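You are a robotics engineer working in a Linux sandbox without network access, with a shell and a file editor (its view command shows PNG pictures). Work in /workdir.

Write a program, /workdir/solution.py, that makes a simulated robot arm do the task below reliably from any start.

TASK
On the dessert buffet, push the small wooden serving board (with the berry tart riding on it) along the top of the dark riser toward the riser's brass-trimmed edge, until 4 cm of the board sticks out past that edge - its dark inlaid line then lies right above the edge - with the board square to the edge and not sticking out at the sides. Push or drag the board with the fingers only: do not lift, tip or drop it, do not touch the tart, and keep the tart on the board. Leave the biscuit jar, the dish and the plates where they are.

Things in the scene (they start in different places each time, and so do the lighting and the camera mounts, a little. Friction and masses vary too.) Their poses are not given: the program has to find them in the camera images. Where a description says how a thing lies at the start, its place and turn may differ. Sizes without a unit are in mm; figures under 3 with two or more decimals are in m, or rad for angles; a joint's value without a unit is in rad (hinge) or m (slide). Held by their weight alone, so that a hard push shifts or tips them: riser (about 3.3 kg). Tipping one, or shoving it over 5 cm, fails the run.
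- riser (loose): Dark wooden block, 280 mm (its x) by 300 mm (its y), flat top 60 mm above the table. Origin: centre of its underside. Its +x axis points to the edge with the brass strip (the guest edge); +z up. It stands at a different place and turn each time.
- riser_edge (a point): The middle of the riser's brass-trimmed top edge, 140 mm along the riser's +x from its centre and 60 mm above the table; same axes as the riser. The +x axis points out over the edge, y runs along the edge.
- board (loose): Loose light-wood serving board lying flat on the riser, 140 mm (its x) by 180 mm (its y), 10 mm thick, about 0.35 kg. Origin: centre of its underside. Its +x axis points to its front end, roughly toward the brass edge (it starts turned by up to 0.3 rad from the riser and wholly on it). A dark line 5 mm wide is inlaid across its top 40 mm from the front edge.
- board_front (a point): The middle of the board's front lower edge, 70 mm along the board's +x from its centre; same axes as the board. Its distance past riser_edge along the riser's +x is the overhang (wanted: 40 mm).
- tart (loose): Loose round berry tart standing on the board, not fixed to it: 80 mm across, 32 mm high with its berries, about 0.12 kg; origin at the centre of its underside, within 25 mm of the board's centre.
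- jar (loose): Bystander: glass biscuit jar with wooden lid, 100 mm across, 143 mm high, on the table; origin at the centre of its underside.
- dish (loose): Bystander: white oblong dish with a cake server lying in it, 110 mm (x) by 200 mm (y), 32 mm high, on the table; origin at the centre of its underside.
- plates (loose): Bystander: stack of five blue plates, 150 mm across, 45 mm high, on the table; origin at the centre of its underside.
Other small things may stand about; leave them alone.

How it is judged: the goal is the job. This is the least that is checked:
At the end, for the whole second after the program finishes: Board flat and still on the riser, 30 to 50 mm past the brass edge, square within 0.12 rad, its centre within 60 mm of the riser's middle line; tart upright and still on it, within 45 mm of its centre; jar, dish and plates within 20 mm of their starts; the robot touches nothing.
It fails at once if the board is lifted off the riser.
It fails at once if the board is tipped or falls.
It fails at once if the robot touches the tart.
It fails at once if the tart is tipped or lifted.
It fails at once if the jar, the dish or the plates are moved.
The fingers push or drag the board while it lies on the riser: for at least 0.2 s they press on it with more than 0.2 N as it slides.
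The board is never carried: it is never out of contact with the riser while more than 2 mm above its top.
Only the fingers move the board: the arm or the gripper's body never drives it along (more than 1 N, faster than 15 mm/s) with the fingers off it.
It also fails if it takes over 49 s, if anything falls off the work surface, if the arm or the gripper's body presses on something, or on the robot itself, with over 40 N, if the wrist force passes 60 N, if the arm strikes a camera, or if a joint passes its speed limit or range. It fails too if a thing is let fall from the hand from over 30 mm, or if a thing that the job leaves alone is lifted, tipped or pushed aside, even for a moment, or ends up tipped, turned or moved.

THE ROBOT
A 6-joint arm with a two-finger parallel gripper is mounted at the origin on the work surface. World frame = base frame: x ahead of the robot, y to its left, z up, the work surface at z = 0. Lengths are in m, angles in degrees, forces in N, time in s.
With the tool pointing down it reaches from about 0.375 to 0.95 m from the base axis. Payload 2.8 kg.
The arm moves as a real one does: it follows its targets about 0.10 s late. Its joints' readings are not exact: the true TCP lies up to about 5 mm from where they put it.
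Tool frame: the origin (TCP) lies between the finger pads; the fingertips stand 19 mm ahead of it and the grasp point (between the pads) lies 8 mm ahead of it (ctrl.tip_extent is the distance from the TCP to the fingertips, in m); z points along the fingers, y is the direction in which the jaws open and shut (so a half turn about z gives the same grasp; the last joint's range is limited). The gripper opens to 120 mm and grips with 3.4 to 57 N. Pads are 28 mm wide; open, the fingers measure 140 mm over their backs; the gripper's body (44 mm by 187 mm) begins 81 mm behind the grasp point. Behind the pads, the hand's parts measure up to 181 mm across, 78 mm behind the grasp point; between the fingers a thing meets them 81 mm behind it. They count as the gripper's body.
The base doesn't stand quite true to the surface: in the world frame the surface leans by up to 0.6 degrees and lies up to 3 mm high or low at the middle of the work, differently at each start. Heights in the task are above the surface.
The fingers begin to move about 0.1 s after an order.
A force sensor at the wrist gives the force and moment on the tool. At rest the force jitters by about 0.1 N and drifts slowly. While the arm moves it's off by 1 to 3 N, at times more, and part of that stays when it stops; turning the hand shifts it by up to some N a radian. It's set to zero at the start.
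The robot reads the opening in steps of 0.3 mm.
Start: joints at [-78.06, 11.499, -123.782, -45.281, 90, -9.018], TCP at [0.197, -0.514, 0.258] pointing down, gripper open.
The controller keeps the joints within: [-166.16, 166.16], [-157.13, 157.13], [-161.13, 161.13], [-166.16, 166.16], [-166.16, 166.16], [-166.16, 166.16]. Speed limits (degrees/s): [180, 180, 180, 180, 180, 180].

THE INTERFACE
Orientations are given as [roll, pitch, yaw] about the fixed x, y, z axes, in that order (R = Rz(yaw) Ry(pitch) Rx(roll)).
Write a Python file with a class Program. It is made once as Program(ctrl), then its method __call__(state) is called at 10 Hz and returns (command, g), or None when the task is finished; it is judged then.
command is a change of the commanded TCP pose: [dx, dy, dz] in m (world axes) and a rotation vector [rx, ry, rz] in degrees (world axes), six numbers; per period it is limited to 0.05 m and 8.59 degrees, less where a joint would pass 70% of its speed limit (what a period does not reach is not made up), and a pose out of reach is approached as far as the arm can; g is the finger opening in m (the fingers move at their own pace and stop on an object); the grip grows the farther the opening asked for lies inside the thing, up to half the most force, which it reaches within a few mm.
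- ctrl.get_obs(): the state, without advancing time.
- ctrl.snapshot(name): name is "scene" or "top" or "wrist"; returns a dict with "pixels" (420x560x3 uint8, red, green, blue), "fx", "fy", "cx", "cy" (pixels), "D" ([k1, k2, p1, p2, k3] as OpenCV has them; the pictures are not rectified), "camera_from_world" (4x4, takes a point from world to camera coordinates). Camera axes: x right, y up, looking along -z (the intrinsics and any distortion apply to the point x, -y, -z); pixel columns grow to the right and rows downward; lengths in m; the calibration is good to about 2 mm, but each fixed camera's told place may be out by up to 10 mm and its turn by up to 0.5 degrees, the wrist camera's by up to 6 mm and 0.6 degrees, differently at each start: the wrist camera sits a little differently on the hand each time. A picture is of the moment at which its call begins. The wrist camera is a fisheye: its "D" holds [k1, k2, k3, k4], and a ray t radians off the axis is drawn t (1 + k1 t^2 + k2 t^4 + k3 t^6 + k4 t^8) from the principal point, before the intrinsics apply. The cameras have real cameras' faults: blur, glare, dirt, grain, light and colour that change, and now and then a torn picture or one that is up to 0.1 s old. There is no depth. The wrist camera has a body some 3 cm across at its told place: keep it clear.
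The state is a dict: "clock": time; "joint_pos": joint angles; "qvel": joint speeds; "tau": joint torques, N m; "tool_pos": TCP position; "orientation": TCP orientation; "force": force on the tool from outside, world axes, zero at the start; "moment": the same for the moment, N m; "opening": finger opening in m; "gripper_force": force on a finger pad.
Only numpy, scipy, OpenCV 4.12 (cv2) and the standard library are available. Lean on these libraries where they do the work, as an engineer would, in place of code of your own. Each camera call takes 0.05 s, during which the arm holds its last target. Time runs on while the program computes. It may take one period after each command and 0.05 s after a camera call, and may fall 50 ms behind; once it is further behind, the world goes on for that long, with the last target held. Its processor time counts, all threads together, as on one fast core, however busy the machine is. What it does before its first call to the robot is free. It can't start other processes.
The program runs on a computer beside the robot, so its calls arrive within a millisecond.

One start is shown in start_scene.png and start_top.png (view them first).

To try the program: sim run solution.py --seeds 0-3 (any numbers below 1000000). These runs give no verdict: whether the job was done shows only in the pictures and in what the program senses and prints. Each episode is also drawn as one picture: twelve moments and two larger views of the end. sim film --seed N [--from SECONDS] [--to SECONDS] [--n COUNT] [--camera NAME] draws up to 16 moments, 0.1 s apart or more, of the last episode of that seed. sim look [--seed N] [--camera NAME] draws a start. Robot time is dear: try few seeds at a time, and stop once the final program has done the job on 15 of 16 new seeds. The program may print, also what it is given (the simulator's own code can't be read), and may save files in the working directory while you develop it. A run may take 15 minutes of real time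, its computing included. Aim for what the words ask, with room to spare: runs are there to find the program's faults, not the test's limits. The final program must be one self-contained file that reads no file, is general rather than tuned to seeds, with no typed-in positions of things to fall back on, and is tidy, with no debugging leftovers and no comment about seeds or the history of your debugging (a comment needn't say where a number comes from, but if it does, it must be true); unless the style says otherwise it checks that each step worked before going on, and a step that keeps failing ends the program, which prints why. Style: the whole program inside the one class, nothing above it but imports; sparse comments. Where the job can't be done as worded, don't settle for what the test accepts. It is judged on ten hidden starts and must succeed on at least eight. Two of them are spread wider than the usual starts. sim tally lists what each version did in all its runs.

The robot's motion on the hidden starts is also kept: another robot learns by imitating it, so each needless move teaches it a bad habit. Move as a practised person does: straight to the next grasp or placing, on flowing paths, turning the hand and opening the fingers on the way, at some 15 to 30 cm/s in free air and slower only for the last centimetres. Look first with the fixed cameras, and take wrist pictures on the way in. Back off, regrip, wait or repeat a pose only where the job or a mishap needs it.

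View /workdir/start_scene.png

View /workdir/start_top.png

```bash
cd /workdir; ls -la; sim --help; sim run --help; sim look --help; sim film --help; nproc; python3 -V; python3 -c "import matplotlib"
```

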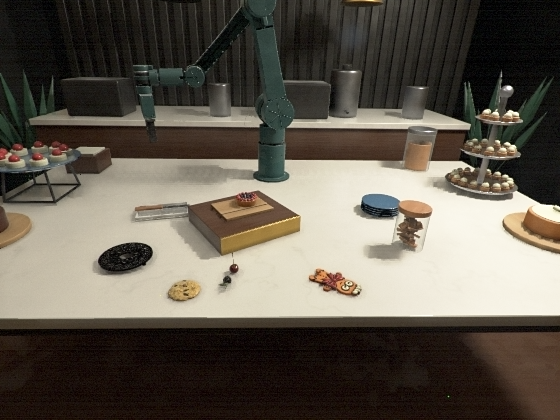

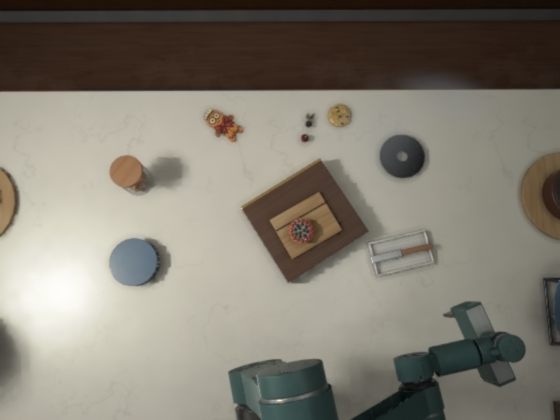

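```text
total 560
drwxr-xr-x  3 agent agent   4096 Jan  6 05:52 .
drwxr-xr-x 23 root  root    4096 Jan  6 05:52 ..
drwxr-xr-x  2 agent agent   4096 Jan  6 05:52 pics
-rw-r--r--  1 agent agent 354587 Jan  1  1970 start_scene.png
-rw-r--r--  1 agent agent 201559 Jan  1  1970 start_top.png
usage: sim [-h] {run,look,film,tally} ...

positional arguments:
  {run,look,film,tally}

options:
  -h, --help            show this help message and exit
usage: sim run [-h] [--seeds SEEDS] [--film] program

positional arguments:
  program

options:
  -h, --help     show this help message and exit
  --seeds SEEDS
  --film
usage: sim look [-h] [--seed SEED] [--camera CAMERA]

options:
  -h, --help       show this help message and exit
  --seed SEED
  --camera CAMERA
usage: sim film [-h] [--seed SEED] [--from START] [--to STOP] [--n N]
                [--camera CAMERA]

options:
  -h, --help       show this help message and exit
  --seed SEED
  --from START
  --to STOP
  --n N
  --camera CAMERA
4
Python 3.13.15
Traceback (most recent call last):
  File "<string>", line 1, in <module>
    import matplotlib
ModuleNotFoundError: No module named 'matplotlib'
```

```bash
cd /workdir; mkdir -p dev data; cat > dev/grab.py <<'E'
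import numpy as np, pickle, time, os
class Program:
    def __init__(s, ctrl):
        s.c=ctrl
    def __call__(s, st):
        d={n:s.c.snapshot(n) for n in ("scene","top","wrist")}
        d['top2']=s.c.snapshot('top'); d['scene2']=s.c.snapshot('scene')
        d['st']=st
        k=len([f for f in os.listdir('/workdir/data') if f.startswith('g')])
        pickle.dump(d,open('/workdir/data/g%d.pkl'%k,'wb'))
        if k==0:
            print(st, [a for a in dir(s.c) if not a.startswith('_')], s.c.tip_extent)
            for n in ("scene","top","wrist"): print(n,{a:b for a,b in d[n].items() if a!='pixels'})
        return None
E
time sim run dev/grab.py --seeds 0-7; ls pics data
```

```text
seed 0: ran (1.55 s)
  peaks (forces smoothed over 0.04 s; joint_speed as a share of its limit): {'wrist_N': 1.09, 'joint_speed': 0.01}
seed 1: ran (1.55 s)
  peaks (forces smoothed over 0.04 s; joint_speed as a share of its limit): {'wrist_N': 0.25, 'joint_speed': 0.0}
seed 2: ran (1.55 s)
  peaks (forces smoothed over 0.04 s; joint_speed as a share of its limit): {'wrist_N': 1.09, 'joint_speed': 0.01}
seed 3: ran (1.55 s)
  peaks (forces smoothed over 0.04 s; joint_speed as a share of its limit): {'wrist_N': 0.03, 'joint_speed': 0.0}
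  printed:
    {'clock': 0.0, 'joint_pos': array([ -78.05504005,   11.50309073, -123.79586533,  -45.01543113,
             90.00354503,   -9.01838575]), 'qvel': array([-0.1420083 ,  0.08482316,  0.10001882,  0.08629956, -0.10915763,
           -0.131583  ]), 'tau': array([-2.48078706e-01, -4.08311647e+01,  2.36411315e+01, -3.84596499e+00,
            2.32924097e-02, -9.85666044e-03]), 'tool_pos': array([ 0.19656544, -0.51246316,  0.25643589]), 'orientation': array([-179.95205552,    0.27946431,  -69.03654614]), 'force': array([0., 0., 0.]), 'moment': array([-0.00929647,  0.00145608,  0.00708694]), 'gripper_force': 0.0, 'opening': 0.119987} ['PlanningError', 'get_obs', 'snapshot', 'tip_extent'] 0.019
    scene {'fx': 333.13, 'fy': 332.79749999999996, 'cx': 273.67249999999996, 'cy': 208.49375, 'D': array([0., 0., 0., 0., 0.]), 'camera_from_world': array([[ 0.01973972,  0.99979286, -0.00495847,  0.01486448],
           [-0.45432494,  0.0133877 ,  0.89073544,  0.22330665],
           [ 0.89061731, -0.01533012,  0.4544951 , -1.67776291],
           [ 0.        ,  0.        ,  0.        ,  1.        ]])}
    top {'fx': 468.57124999999996, 'fy': 468.57124999999996, 'cx': 279.5, 'cy': 209.5, 'D': array([0., 0., 0., 0., 0.]), 'camera_from_world': array([[ 0.02326662, -0.9997218 , -0.00387183, -0.01912551],
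           [ 0.98317291,  0.02217922,  0.18132598, -0.57281088],
           [-0.18118966, -0.00802552,  0.98341542, -1.43071589],
           [ 0.        ,  0.        ,  0.        ,  1.        ]])}
    wrist {'fx': 366.8875, 'fy': 366.625, 'cx': 279.5, 'cy': 209.5, 'D': array([-0.012,  0.   ,  0.   ,  0.   ]), 'camera_from_world': array([[-9.33485484e-01, -3.58615172e-01,  9.98620690e-05,
            -2.27342696e-02],
           [ 3.45322554e-01, -8.98959463e-01, -2.69488807e-01,
            -4.92759544e-01],
           [ 9.67325469e-02, -2.51529405e-01,  9.63003517e-01,
            -5.53638783e-01],
           [ 0.00000000e+00,  0.00000000e+00,  0.00000000e+00,
             1.00000000e+00]])}
seed 4: ran (1.55 s)
  peaks (forces smoothed over 0.04 s; joint_speed as a share of its limit): {'wrist_N': 1.11, 'joint_speed': 0.01}
seed 5: ran (1.55 s)
  peaks (forces smoothed over 0.04 s; joint_speed as a share of its limit): {'wrist_N': 0.03, 'joint_speed': 0.0}
seed 6: ran (1.55 s)
  peaks (forces smoothed over 0.04 s; joint_speed as a share of its limit): {'wrist_N': 1.1, 'joint_speed': 0.01}
seed 7: ran (1.55 s)
  peaks (forces smoothed over 0.04 s; joint_speed as a share of its limit): {'wrist_N': 0.25, 'joint_speed': 0.0}
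8 run
data:
g0.pkl
g1.pkl
g2.pkl
g3.pkl
g4.pkl
g5.pkl
g6.pkl
g7.pkl

pics:

real	0m11.301s
user	0m0.037s
sys	0m0.008s
```

```bash
cd /workdir; cat > dev/mont.py <<'E'
import pickle,cv2,numpy as np
D=[pickle.load(open(f'data/g{k}.pkl','rb')) for k in range(8)]
for n in ('top','scene','wrist'):
    ims=[d[n]['pixels'][...,::-1] for d in D]
    cv2.imwrite(f'dev/m_{n}.png',np.vstack([np.hstack(ims[i:i+3]) for i in (0,3,5)]))
np.set_printoptions(precision=4,suppress=True)
from scipy.spatial.transform import Rotation as R
for d in D:
    for n in ('top','scene'):
        print(n,np.linalg.inv(d[n]['camera_from_world'])[:3,3],d[n]['fx'],end=' ')
    T=np.eye(4);T[:3,:3]=R.from_euler('xyz',d['st']['orientation'],degrees=True).as_matrix();T[:3,3]=d['st']['tool_pos']
    print();print((np.linalg.inv(T)@np.linalg.inv(d['wrist']['camera_from_world']))[:3])
E
python3 dev/mont.py
```

View /workdir/dev/m_top.png

View /workdir/dev/m_scene.png

View /workdir/dev/m_wrist.png

```text
top [ 0.3044 -0.0179  1.5108] 468.57124999999996 scene [ 1.5954 -0.0436  0.5637] 333.13 
[[ 0.0009  0.9643  0.2648  0.0742]
 [ 1.     -0.0006 -0.0011  0.0222]
 [-0.0009  0.2648 -0.9643 -0.1443]]
top [ 0.3031 -0.0083  1.517 ] 468.57124999999996 scene [ 1.5989 -0.0299  0.5547] 333.13 
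[[ 0.0009  0.9648  0.263   0.0744]
 [ 1.     -0.0006 -0.0014  0.0222]
 [-0.0012  0.263  -0.9648 -0.1452]]
top [ 0.3035 -0.0115  1.5089] 468.57124999999996 scene [ 1.5917 -0.059   0.5236] 333.13 
[[ 0.0009  0.9644  0.2645  0.0742]
 [ 1.     -0.0006 -0.0012  0.0222]
 [-0.001   0.2645 -0.9644 -0.1444]]
top [ 0.3146 -0.0324  1.4908] 468.57124999999996 scene [ 1.5825 -0.04    0.5751] 333.13 
[[ 0.0009  0.9648  0.263   0.0744]
 [ 1.     -0.0006 -0.0014  0.0222]
 [-0.0012  0.263  -0.9648 -0.1452]]
top [ 0.3051 -0.0153  1.4951] 468.57124999999996 scene [ 1.5909 -0.052   0.557 ] 333.13 
[[ 0.0009  0.9643  0.2648  0.0742]
 [ 1.     -0.0006 -0.0011  0.0222]
 [-0.0009  0.2648 -0.9643 -0.1443]]
top [ 0.3033 -0.0226  1.5106] 468.57124999999996 scene [ 1.6005 -0.0172  0.5566] 333.13 
[[ 0.0009  0.9648  0.263   0.0744]
 [ 1.     -0.0006 -0.0014  0.0222]
 [-0.0012  0.263  -0.9648 -0.1452]]
top [ 0.2821 -0.0354  1.4903] 468.57124999999996 scene [ 1.5711 -0.0533  0.538 ] 333.13 
[[ 0.0009  0.9644  0.2645  0.0742]
 [ 1.     -0.0006 -0.0012  0.0222]
 [-0.001   0.2645 -0.9644 -0.1444]]
top [ 0.3407 -0.03    1.5052] 468.57124999999996 scene [ 1.5893 -0.0419  0.5603] 333.13 
[[ 0.0009  0.9648  0.263   0.0744]
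 [ 1.     -0.0006 -0.0014  0.0222]
 [-0.0012  0.263  -0.9648 -0.1452]]
```

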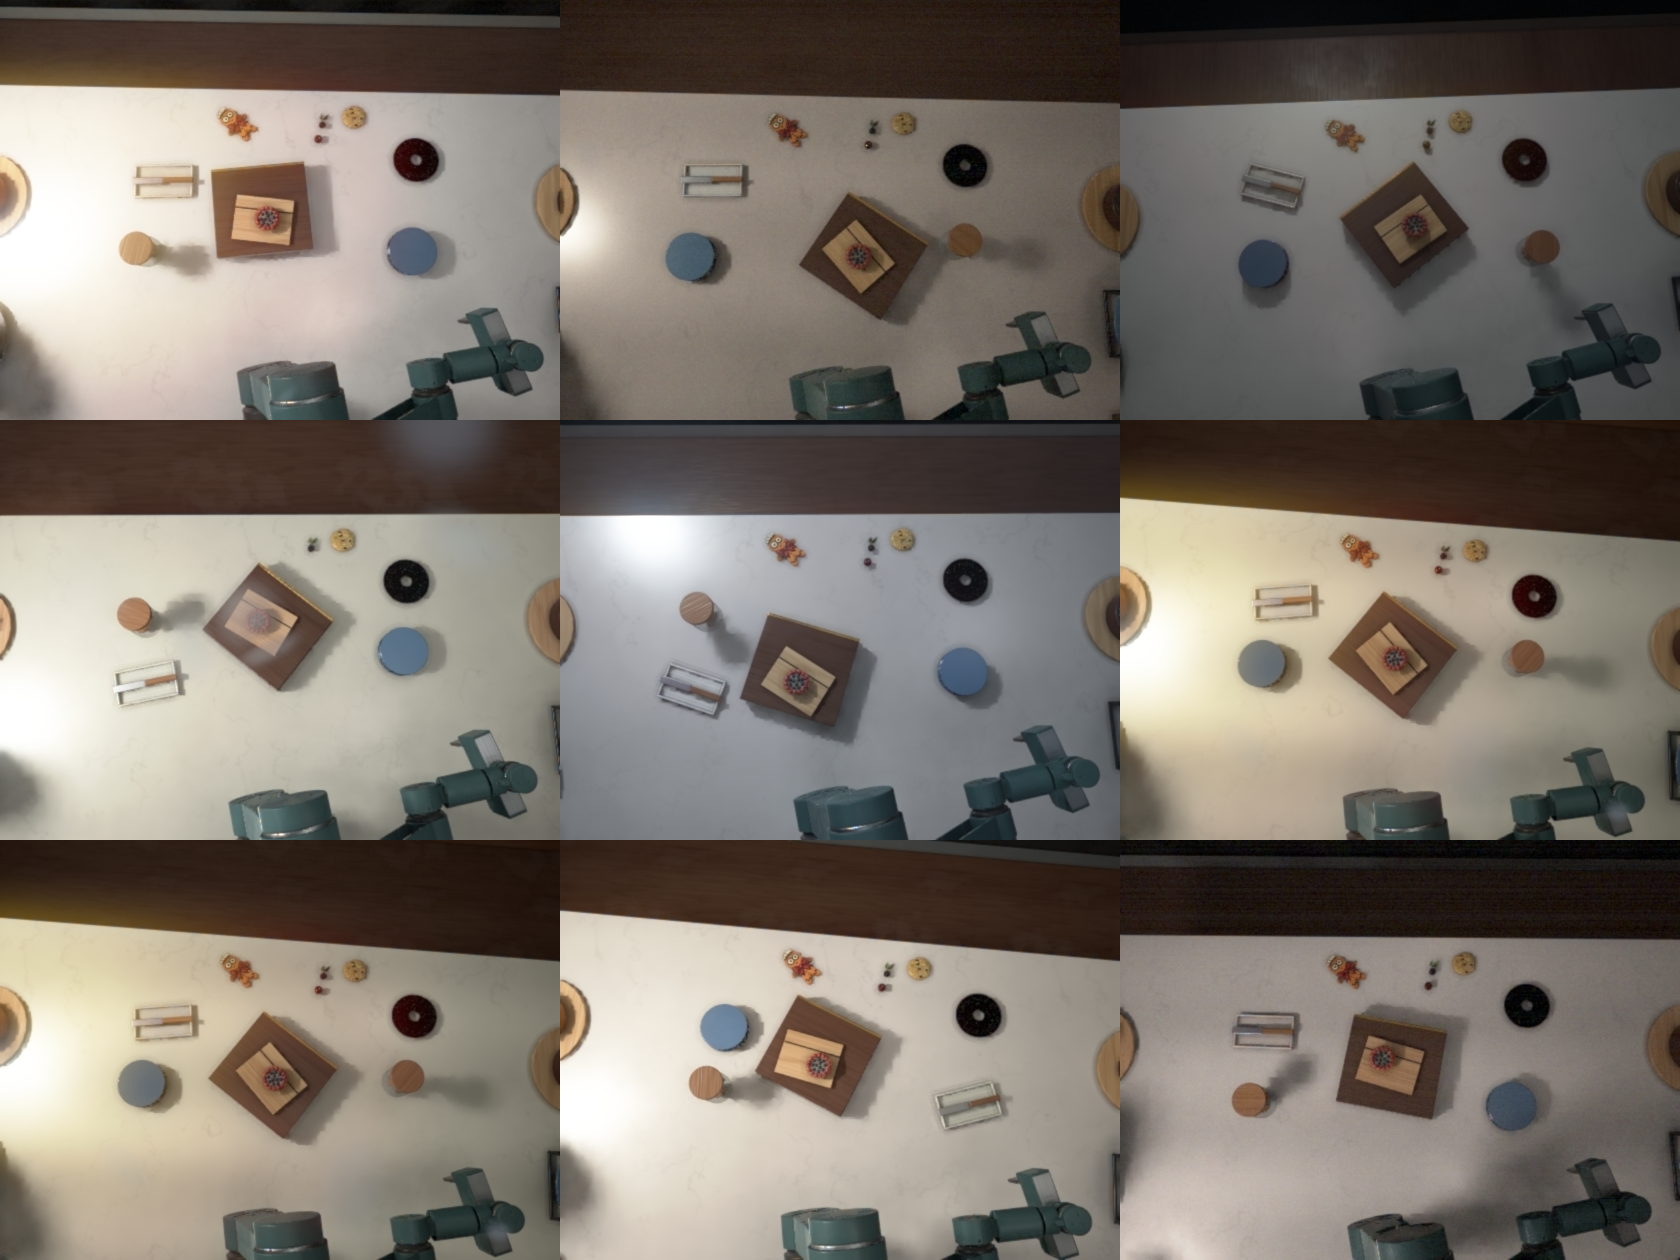

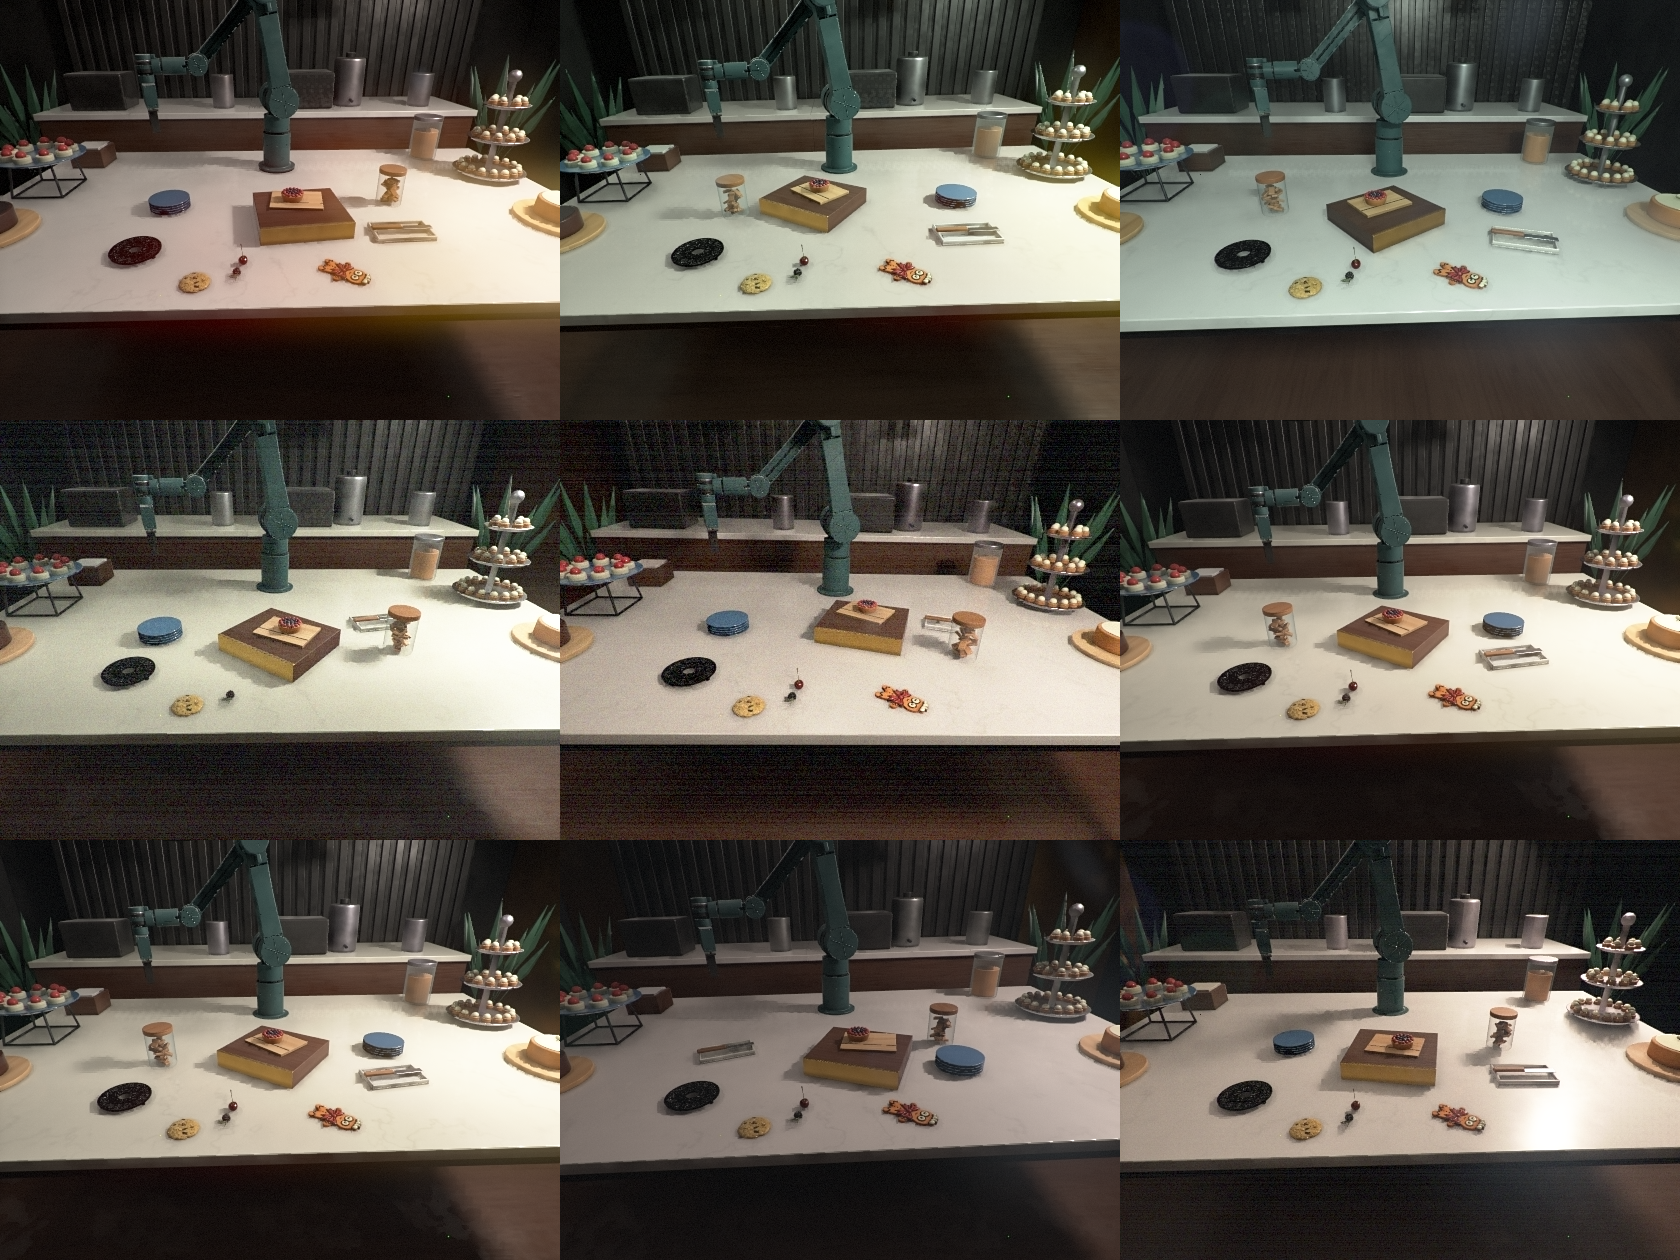

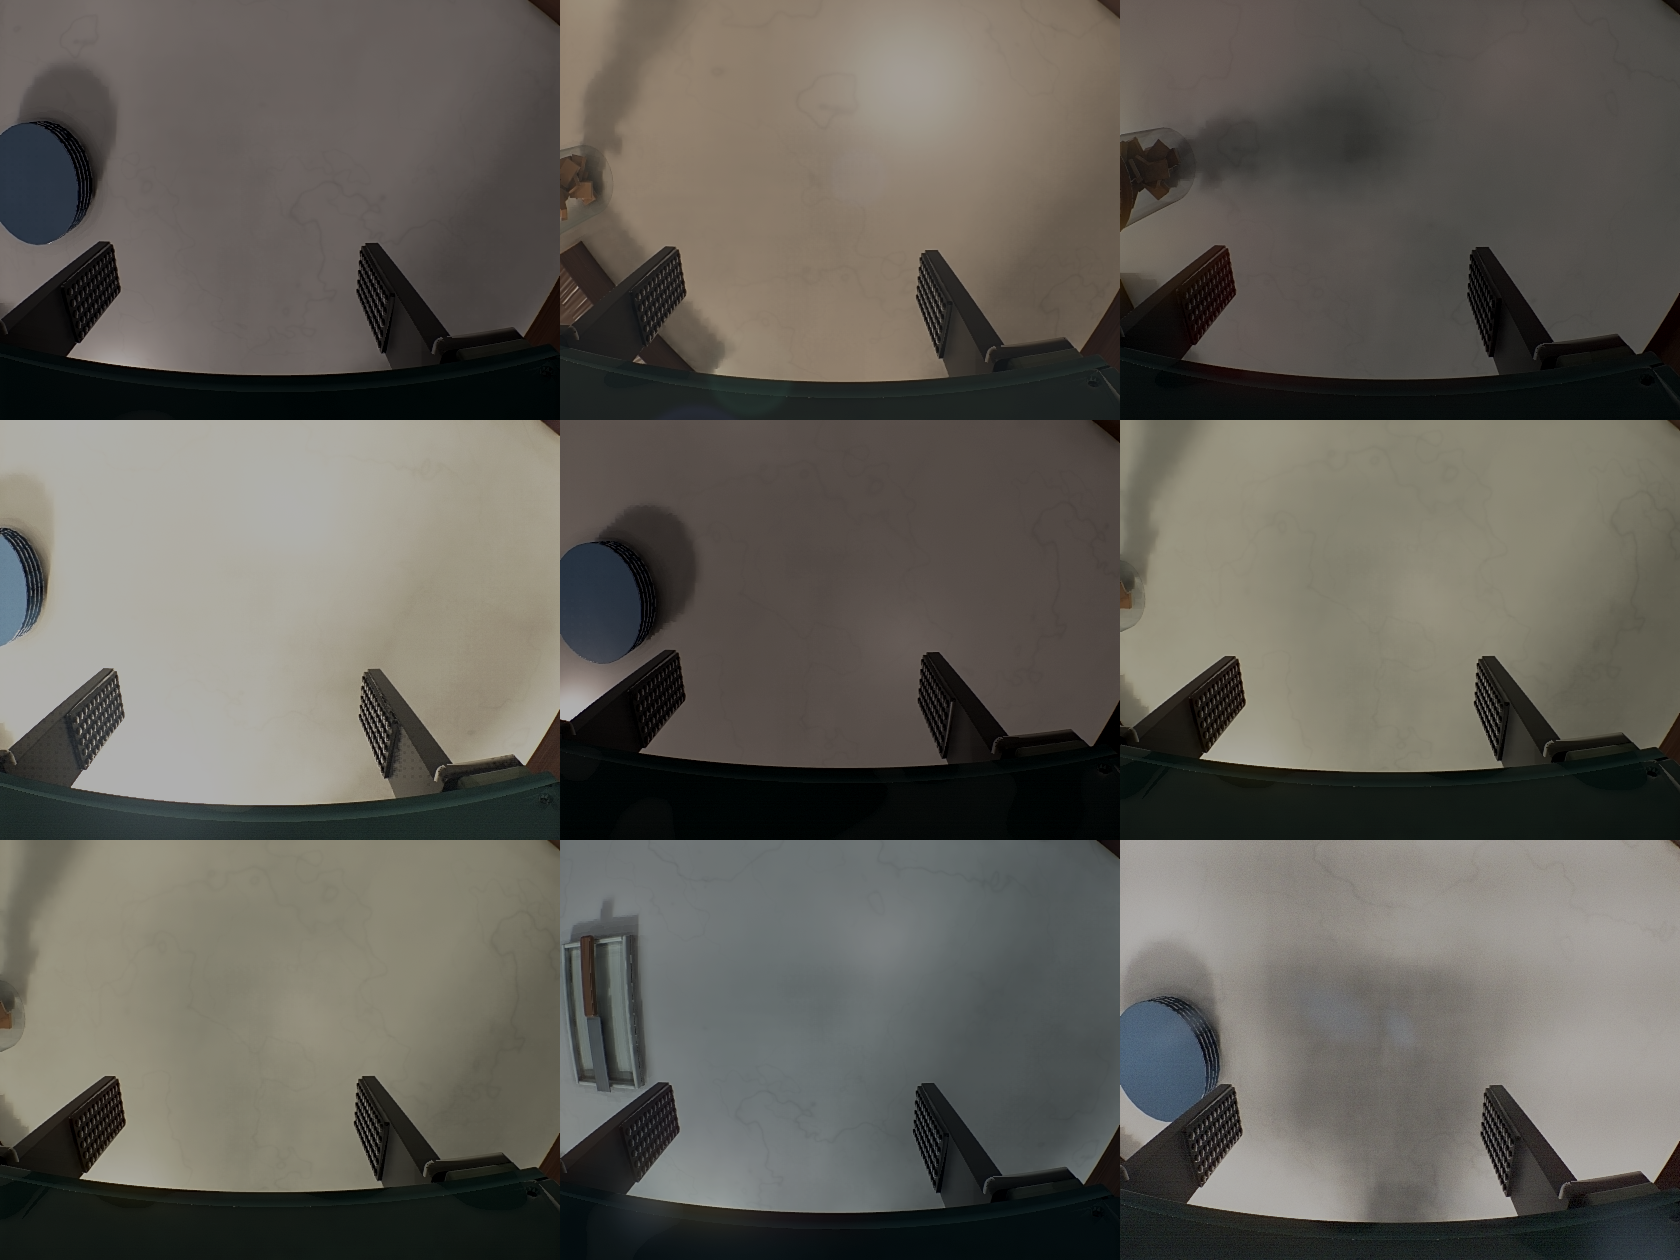

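```bash
cd /workdir; cat > dev/rect.py <<'E'
import pickle,cv2,numpy as np
D=[pickle.load(open(f'data/g{k}.pkl','rb')) for k in range(8)]
out=[]
for d in D:
    s=d['top']; X,Y=np.meshgrid(np.arange(.88,.38,-.00125),np.arange(.28,-.22,-.00125),indexing='ij')
    P=np.stack([X,Y,X*0+.06,X*0+1],-1)@s['camera_from_world'].T
    u=s['cx']+s['fx']*P[...,0]/-P[...,2]; v=s['cy']-s['fy']*P[...,1]/-P[...,2]
    out.append(cv2.remap(s['pixels'],u.astype('f4'),v.astype('f4'),cv2.INTER_CUBIC)[...,::-1])
cv2.imwrite('dev/o.png',np.vstack([np.hstack(out[:4]),np.hstack(out[4:])]))
E
python3 dev/rect.py
```

View /workdir/dev/o.png

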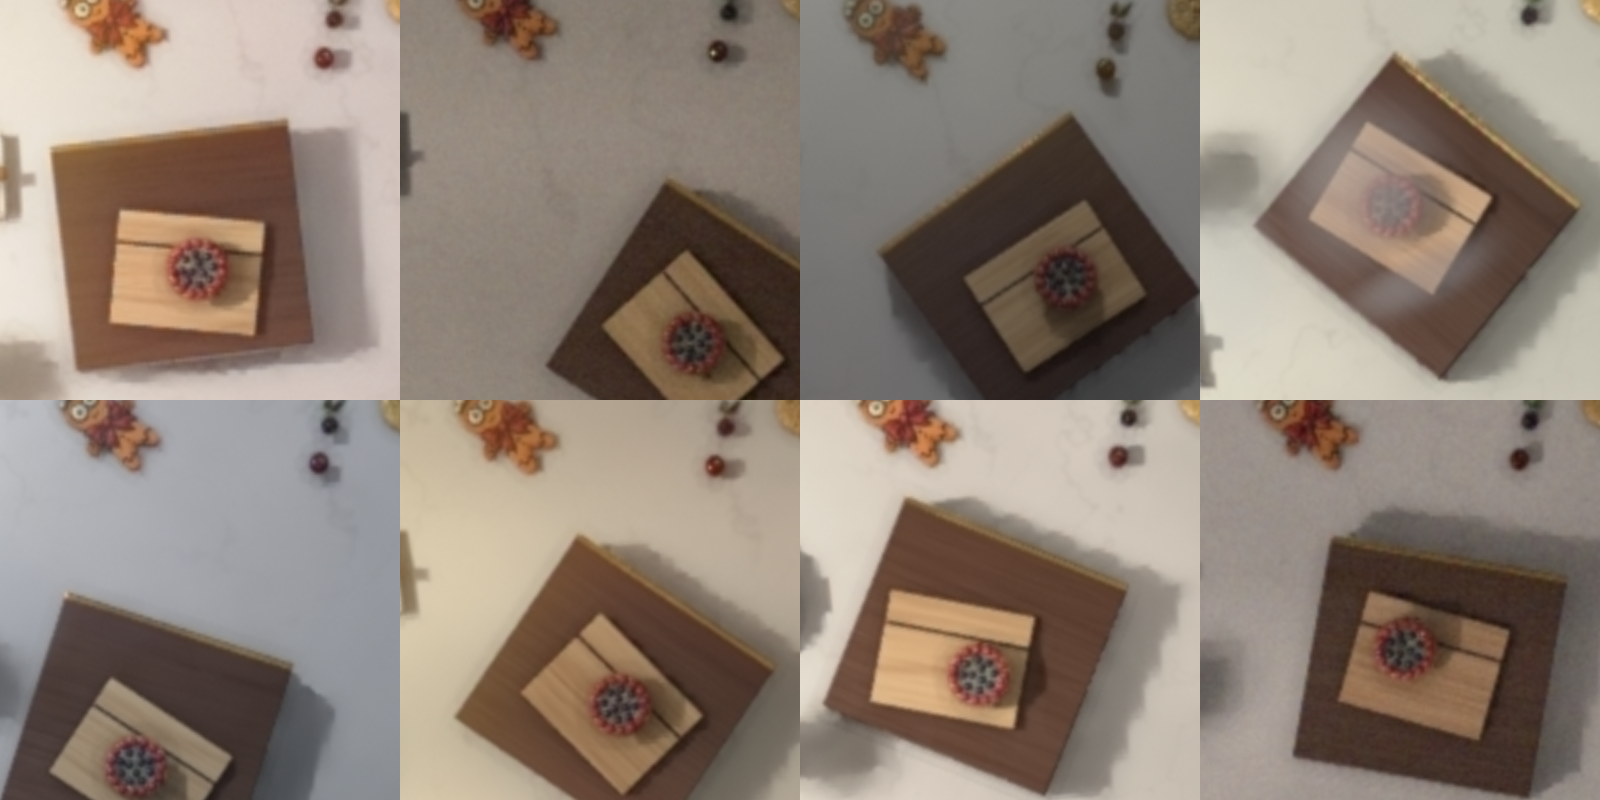

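```bash
cd /workdir; cat > dev/per.py <<'E'
import cv2
import numpy as np
from scipy.ndimage import gaussian_filter1d
from scipy.optimize import least_squares
from scipy.spatial.transform import Rotation


class Program:
    RISER = np.array([0.140, 0.150])
    BOARD = np.array([0.070, 0.090])
    RISER_HEIGHT = 0.060
    BOARD_HEIGHT = 0.010
    OVERHANG = 0.040
    LINE_WIDTH = 0.005

    @staticmethod
    def rot(a):
        return np.array([[np.cos(a), -np.sin(a)], [np.sin(a), np.cos(a)]])

    def place(self, pose, points):
        return points @ self.rot(pose[2]).T + pose[:2]

    def local(self, pose, points):
        return (points - pose[:2]) @ self.rot(pose[2])

    def project(self, shot, xy, z):
        T = shot["camera_from_world"]
        p = xy @ T[:3, :2].T + np.multiply.outer(z, T[:3, 2]) + T[:3, 3]
        x, y, depth = p[..., 0], -p[..., 1], -p[..., 2]
        if len(shot["D"]) == 4:
            r = np.hypot(x, y) + 1e-9
            t = np.arctan2(r, depth)
            s = t * np.polyval([*shot["D"][::-1], 1], t * t) / r
            x, y = x * s, y * s
        else:
            k1, k2, p1, p2, k3 = shot["D"]
            x, y = x / depth, y / depth
            r2 = x * x + y * y
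            s = np.polyval([k3, k2, k1, 1], r2)
            x, y = (x * s + 2 * p1 * x * y + p2 * (r2 + 2 * x * x),
                    y * s + 2 * p2 * x * y + p1 * (r2 + 2 * y * y))
        return np.stack([shot["fx"] * x + shot["cx"], shot["fy"] * y + shot["cy"]], -1)

    def sample(self, shot, xy, z):
        uv = self.project(shot, xy, z).astype(np.float32)
        return cv2.remap(shot["image"], uv, None, cv2.INTER_LINEAR, borderMode=cv2.BORDER_CONSTANT, borderValue=(np.nan,) * 3)

    def search(self, shot, centre, reach, z, half, yaws, weights, cell=0.004):
        """Best-scoring pose of a rectangle whose inside is higher in weights . log(colour)."""
        n = int((reach + np.hypot(*half)) / cell) + 3
        axis = np.arange(-n, n + 1) * cell
        grid = np.stack(np.meshgrid(axis, axis), -1)
        level = np.log(self.sample(shot, grid + centre, z) + 8) @ np.float32(weights)
        level = cv2.GaussianBlur(level, (3, 3), 0)
        a, b = np.rint(half / cell).astype(int)
        best = (-np.inf, None)
        for yaw in yaws:
            M = cv2.getRotationMatrix2D((n, n), np.degrees(yaw), 1)
            turned = cv2.warpAffine(level, M, level.shape, borderValue=np.nan)
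            gx, gy = (np.clip(np.nan_to_num(cv2.Sobel(turned, -1, *d, ksize=1)), -0.3, 0.3) for d in ((1, 0), (0, 1)))
            gx, gy = cv2.blur(gx, (1, 2 * b - 1)), cv2.blur(gy, (2 * a - 1, 1))
            sides = [gx[b:-b, :-2 * a], -gx[b:-b, 2 * a:], gy[:-2 * b, a:-a], -gy[2 * b:, a:-a]]
            score = sum(sides) + 2 * np.minimum.reduce(sides)
            _, value, _, (i, j) = cv2.minMaxLoc(score)
            if value > best[0]:
                best = (value, np.r_[self.place(np.r_[centre, yaw], grid[j + b, i + a]), yaw])
        return best
E
cat > dev/t1.py <<'E'
import sys;sys.path.insert(0,'dev')
from per import *
import pickle,time
np.set_printoptions(precision=4,suppress=True)
cv2.setNumThreads(1)
p=Program()
for k in range(8):
    d=pickle.load(open(f'data/g{k}.pkl','rb'));s=d['top'];s['image']=s['pixels'].astype('f4')
    t=time.time()
    sb,b=p.search(s,np.array([.6,0]),.35,.07,p.BOARD,np.radians(np.arange(-90,90,4)),(.5,.5,0))
    t1=time.time()
    sr,r=p.search(s,b[:2],.1,.06,p.RISER,b[2]+np.radians(np.arange(-26,27,2)),(1,0,-2))
    print(k,sb,b,sr,r,p.local(r,b[:2]),b[2]-r[2],t1-t,time.time()-t1)
E
python3 dev/t1.py
```

```text
0 1.7772119045257568 [ 0.5405  0.0465 -0.1047] 1.7953208684921265 [0.5759 0.0542 0.1047] [-0.036 -0.004] -0.20943951023931956 0.050373077392578125 0.013617515563964844
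1 1.7804169654846191 [ 0.4507 -0.0835 -0.8727] 1.7970613241195679 [ 0.4579 -0.1021 -0.5585] [-0.016  0.012] -0.3141592653589793 0.043884992599487305 0.013028144836425781
2 1.790503740310669 [ 0.5203 -0.0393  0.5934] 1.8000000715255737 [ 0.5406 -0.0196  0.6283] [-0.028 -0.004] -0.03490658503988664 0.0433652400970459 0.012227535247802734
3 1.269161581993103 [ 0.618   0.0312 -0.5236] 1.7920695543289185 [ 0.6056  0.0102 -0.6981] [-0.004  0.024] 0.17453292519943298 0.04242730140686035 0.011883258819580078
4 1.8000000715255737 [ 0.4242  0.1041 -0.5934] 1.7852718830108643 [ 0.4634  0.0956 -0.3142] [-0.04  -0.004] -0.2792526803190927 0.041262149810791016 0.011855840682983398
5 1.7814005613327026 [ 0.5013  0.0159 -0.8029] 1.7971253395080566 [ 0.5135  0.0125 -0.5934] [-0.012 -0.004] -0.20943951023931962 0.042678117752075195 0.01319575309753418
6 1.792755365371704 [ 0.5548  0.0892 -0.1745] 1.799088478088379 [ 0.5696  0.0617 -0.384 ] [-0.024  0.02 ] 0.20943951023931953 0.04135632514953613 0.011385679244995117
7 1.776772141456604 [ 0.5466  0.0009 -0.2443] 1.8000000715255737 [ 0.5453 -0.0069 -0.1745] [0.    0.008] -0.06981317007977317 0.04271435737609863 0.012132644653320312
```

```bash
cd /workdir; cat > dev/reach.py <<'E'
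import numpy as np, pickle
class Program:
    def __init__(s, ctrl):
        s.c=ctrl; s.g=s.run(); s.log=[]
    def run(s):
        u=np.array([.358,-.934,0])
        for i in range(10): yield np.r_[0,0,-.017,0,0,0]
        for i in range(5): yield np.zeros(6)
        for i in range(27):
            if i in(3,4,5,10): s.c.snapshot('wrist')
            yield np.r_[-u*.01,0,0,0]
        for i in range(8): yield np.zeros(6)
    def __call__(s, st):
        s.log.append(st)
        np.set_printoptions(precision=4,suppress=True,linewidth=200)
        print(round(st['clock'],3),st['tool_pos'],round(np.hypot(*st['tool_pos'][:2]),4),st['joint_pos'].round(1),st['orientation'].round(1),st['force'].round(1))
        c=next(s.g,None)
        if c is None:
            pickle.dump(s.log,open('/workdir/data/reach.pkl','wb')); return None
        return c,.12
E
sim run dev/reach.py --seeds 3; ls pics
```

```text
seed 3: ran (6.5 s)
  peaks (forces smoothed over 0.04 s; joint_speed as a share of its limit): {'wrist_N': 3.04, 'joint_speed': 0.18}
  printed:
    0.0 [ 0.1966 -0.5125  0.2564] 0.5489 [ -78.1   11.5 -123.8  -45.    90.    -9. ] [-180.     0.3  -69. ] [0. 0. 0.]
    0.1 [ 0.197  -0.514   0.2571] 0.5504 [ -78.    11.6 -123.8  -45.5   90.    -9. ] [180.   -0.1 -69. ] [-0.7  1.  -0.2]
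    0.2 [ 0.1978 -0.5189  0.2487] 0.5553 [ -78.1   13.1 -124.3  -48.4   90.    -9. ] [179.8  -1.  -69. ] [-0.1 -0.7  3.2]
    0.3 [ 0.1974 -0.517   0.2289] 0.5534 [ -78.1   15.4 -125.4  -51.3   90.    -9. ] [179.9  -0.5 -69. ] [-1.2  0.7 -1.5]
    0.4 [ 0.1976 -0.5177  0.212 ] 0.5541 [ -78.1   17.7 -126.1  -54.5   90.    -9. ] [179.9  -0.6 -69. ] [-0.4  0.3 -0.2]
    0.5 [ 0.1977 -0.518   0.1948] 0.5544 [ -78.1   20.2 -126.8  -57.6   90.    -9. ] [179.9  -0.5 -69. ] [-0.9 -1.3  0.5]
    0.6 [ 0.1978 -0.5183  0.1777] 0.5548 [ -78.1   22.7 -127.4  -60.6   90.    -9. ] [179.9  -0.6 -69. ] [-0.3  0.9  0.8]
    0.7 [ 0.1979 -0.5187  0.1605] 0.5551 [ -78.1   25.4 -127.8  -63.7   90.    -9. ] [179.9  -0.6 -69. ] [0.3 0.6 0.2]
    0.8 [ 0.1979 -0.519   0.1434] 0.5555 [ -78.1   28.1 -128.1  -66.7   90.    -9. ] [179.9  -0.6 -69. ] [-0.4  0.6 -1.4]
    0.9 [ 0.198  -0.5193  0.1262] 0.5558 [ -78.1   30.8 -128.2  -69.6   90.    -9. ] [179.9  -0.6 -69. ] [ 0.3  1.2 -0.8]
    1.0 [ 0.1981 -0.5196  0.109 ] 0.5561 [ -78.1   33.7 -128.2  -72.5   90.    -9. ] [179.9  -0.6 -69. ] [-0.1  0.4 -0.4]
    1.1 [ 0.1973 -0.5172  0.0922] 0.5535 [ -78.1   36.2 -128.3  -74.5   90.    -9. ] [180.   -0.1 -69.1] [ 0.1  0.6 -3.6]
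    1.2 [ 0.1978 -0.5179  0.0912] 0.5544 [ -78.1   36.5 -128.3  -75.2   90.    -9. ] [179.9  -0.4 -69. ] [ 0.  -0.5  0.2]
    1.3 [ 0.1976 -0.5168  0.0907] 0.5533 [ -78.    36.5 -128.5  -75.3   90.    -9. ] [179.9  -0.4 -69. ] [-0.  -0.1 -0.4]
    1.4 [ 0.1973 -0.5158  0.09  ] 0.5523 [ -78.1   36.5 -128.6  -75.4   90.    -9. ] [180.   -0.3 -69. ] [ 0.2 -0.4 -0.1]
    1.5 [ 0.197  -0.5147  0.0888] 0.5512 [ -78.1   36.6 -128.7  -75.4   90.    -9. ] [180.   -0.1 -69. ] [-0.3 -0.2 -0.5]
    1.6 [ 0.1966 -0.5133  0.0886] 0.5496 [ -78.1   36.6 -129.   -75.8   90.    -9. ] [180.   -0.2 -69. ] [-0.3 -2.   1.5]
    1.7 [ 0.194  -0.5014  0.0841] 0.5376 [ -78.1   36.6 -130.5  -76.8   90.    -9.1] [-179.9    0.4  -68.9] [1.  0.4 0.2]
    1.8 [ 0.1901 -0.4917  0.0841] 0.5272 [ -78.3   36.2 -132.2  -78.1   90.    -9.3] [-179.9    0.4  -68.9] [ 0.3 -0.5 -0.2]
    1.95 [ 0.1858 -0.4831  0.0862] 0.5176 [ -78.6   35.6 -134.   -79.5   90.    -9.6] [-180.     0.1  -69. ] [ 0.6 -1.9 -0.2]
    2.1 [ 0.182  -0.4743  0.087 ] 0.508 [ -78.8   35.2 -135.6  -80.7   90.    -9.8] [-180.    0.  -69.] [-0.5 -0.9 -0.2]
    2.25 [ 0.1782 -0.4652  0.0874] 0.4982 [ -79.    34.9 -137.2  -82.    90.   -10. ] [-180.    0.  -69.] [ 0.5 -0.6 -0.1]
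    2.35 [ 0.175  -0.4571  0.0877] 0.4895 [ -79.2   34.6 -138.6  -83.3   90.   -10.2] [180.   -0.1 -69. ] [ 0.4  0.6 -0.2]
    2.45 [ 0.1713 -0.4473  0.0875] 0.479 [ -79.4   34.4 -140.3  -84.6   90.   -10.4] [-180.   -0.  -69.] [-0.5 -0.5  0.3]
    2.55 [ 0.1678 -0.4381  0.0876] 0.4691 [ -79.6   34.2 -141.9  -86.1   90.   -10.6] [180.  -0. -69.] [-0.8 -0.4  0.2]
    2.65 [ 0.1642 -0.4288  0.0877] 0.4592 [ -79.9   34.1 -143.4  -87.5   90.   -10.8] [180.  -0. -69.] [ 0.8  0.4 -1.2]
    2.8 [ 0.1603 -0.4188  0.0877] 0.4484 [ -80.1   34.  -145.2  -89.2   90.   -11.1] [180.  -0. -69.] [ 0.4 -1.3 -0.4]
    2.9 [ 0.1571 -0.4105  0.0878] 0.4396 [ -80.4   34.  -146.6  -90.6   90.   -11.3] [180.   -0.1 -69. ] [-0.8  0.1 -1.5]
    3.0 [ 0.1535 -0.4011  0.0881] 0.4294 [ -80.6   34.  -148.2  -92.3   90.   -11.6] [180.   -0.1 -69. ] [-0.4 -0.1 -0.6]
    3.1 [ 0.15   -0.3924  0.0892] 0.4201 [ -80.9   34.  -149.8  -94.    90.   -11.9] [179.9  -0.3 -69. ] [-1.5 -0.3 -0.7]
    3.2 [ 0.1466 -0.3841  0.0908] 0.4112 [ -81.2   34.  -151.3  -95.8   90.   -12.2] [179.9  -0.5 -69. ] [-0.2 -0.5  0. ]
    3.3 [ 0.1431 -0.375   0.091 ] 0.4014 [ -81.5   34.3 -152.9  -97.8   90.   -12.5] [179.9  -0.5 -69. ] [ 0.3 -0.3 -0.3]
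    3.4 [ 0.1395 -0.3659  0.091 ] 0.3916 [ -81.9   34.8 -154.5  -99.8   90.   -12.8] [179.9  -0.6 -69. ] [-0.5 -0.4 -0.4]
    3.5 [ 0.1359 -0.3567  0.091 ] 0.3817 [ -82.2   35.4 -156.1 -102.1   90.   -13.2] [179.9  -0.6 -69. ] [-0.4 -0.5  0. ]
    3.6 [ 0.1324 -0.3476  0.091 ] 0.3719 [ -82.6   36.2 -157.6 -104.5   90.   -13.5] [179.9  -0.6 -69. ] [-0.5 -0.   0.3]
    3.7 [ 0.1288 -0.3384  0.091 ] 0.3621 [ -82.9   37.3 -159.2 -107.1   90.   -13.9] [179.8  -0.6 -69. ] [ 0.5  0.  -0.1]
    3.8 [ 0.1256 -0.3295  0.09  ] 0.3526 [ -83.3   38.4 -160.6 -109.4   90.   -14.2] [179.9  -0.4 -69.1] [ 0.   1.7 -0.6]
    3.9 [ 0.1246 -0.3262  0.0884] 0.3492 [ -83.4   39.  -161.  -110.1   90.   -14.3] [180.   -0.1 -69.1] [-0.   0.2  0. ]
    4.0 [ 0.1241 -0.3248  0.0865] 0.3477 [ -83.4   39.3 -161.  -110.2   89.9  -14.3] [180.    0.2 -69.1] [ 0.1 -0.5  0.1]
    4.1 [ 0.1235 -0.3234  0.0847] 0.3461 [ -83.4   39.6 -161.  -110.2   89.8  -14.3] [179.9   0.5 -69.1] [-0.1 -0.1  0.1]
    4.2 [ 0.123  -0.322   0.0831] 0.3447 [ -83.4   39.9 -161.  -110.2   89.7  -14.3] [179.9   0.8 -69. ] [ 0.7 -0.  -0.2]
    4.3 [ 0.1225 -0.3207  0.0815] 0.3433 [ -83.4   40.2 -161.  -110.2   89.6  -14.3] [179.9   1.1 -69. ] [ 0.2 -0.1  0.1]
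    4.4 [ 0.122  -0.3195  0.0799] 0.342 [ -83.4   40.5 -161.1 -110.2   89.5  -14.3] [179.9   1.4 -69. ] [ 0.  -0.2  0.1]
    4.5 [ 0.1216 -0.3184  0.0785] 0.3408 [ -83.4   40.7 -161.1 -110.1   89.5  -14.3] [179.9   1.7 -69. ] [-0.3  0.1 -0.3]
    4.6 [ 0.1216 -0.3183  0.0783] 0.3407 [ -83.4   40.7 -161.1 -110.2   89.5  -14.3] [179.9   1.7 -69. ] [-0.1 -0.2  0. ]
    4.7 [ 0.1216 -0.3182  0.0783] 0.3407 [ -83.4   40.7 -161.1 -110.2   89.5  -14.3] [179.9   1.7 -69. ] [-0.2 -0.   0.1]
    4.8 [ 0.1215 -0.3178  0.078 ] 0.3402 [ -83.4   40.7 -161.1 -110.1   89.5  -14.3] [179.9   1.8 -69. ] [-0.2  0.  -0.5]
    4.9 [ 0.1215 -0.3177  0.0779] 0.3401 [ -83.4   40.7 -161.1 -110.    89.5  -14.3] [179.9   1.9 -69. ] [-0.4  0.1 -0.2]
    5.0 [ 0.1215 -0.3176  0.0778] 0.3401 [ -83.4   40.7 -161.1 -110.    89.5  -14.3] [179.9   1.9 -69. ] [-0.3 -0.1 -0.2]
    5.1 [ 0.1215 -0.3176  0.0778] 0.34 [ -83.4   40.7 -161.1 -110.    89.5  -14.3] [179.9   1.9 -69. ] [-0.1 -0.2 -0.1]
    5.2 [ 0.1215 -0.3175  0.0777] 0.34 [ -83.4   40.7 -161.1 -110.    89.5  -14.3] [179.9   1.9 -69. ] [-0.1 -0.1 -0.2]
seed 3 drawn, picture: /workdir/pics/film_9_3.png
1 run
film_9_3.png
```

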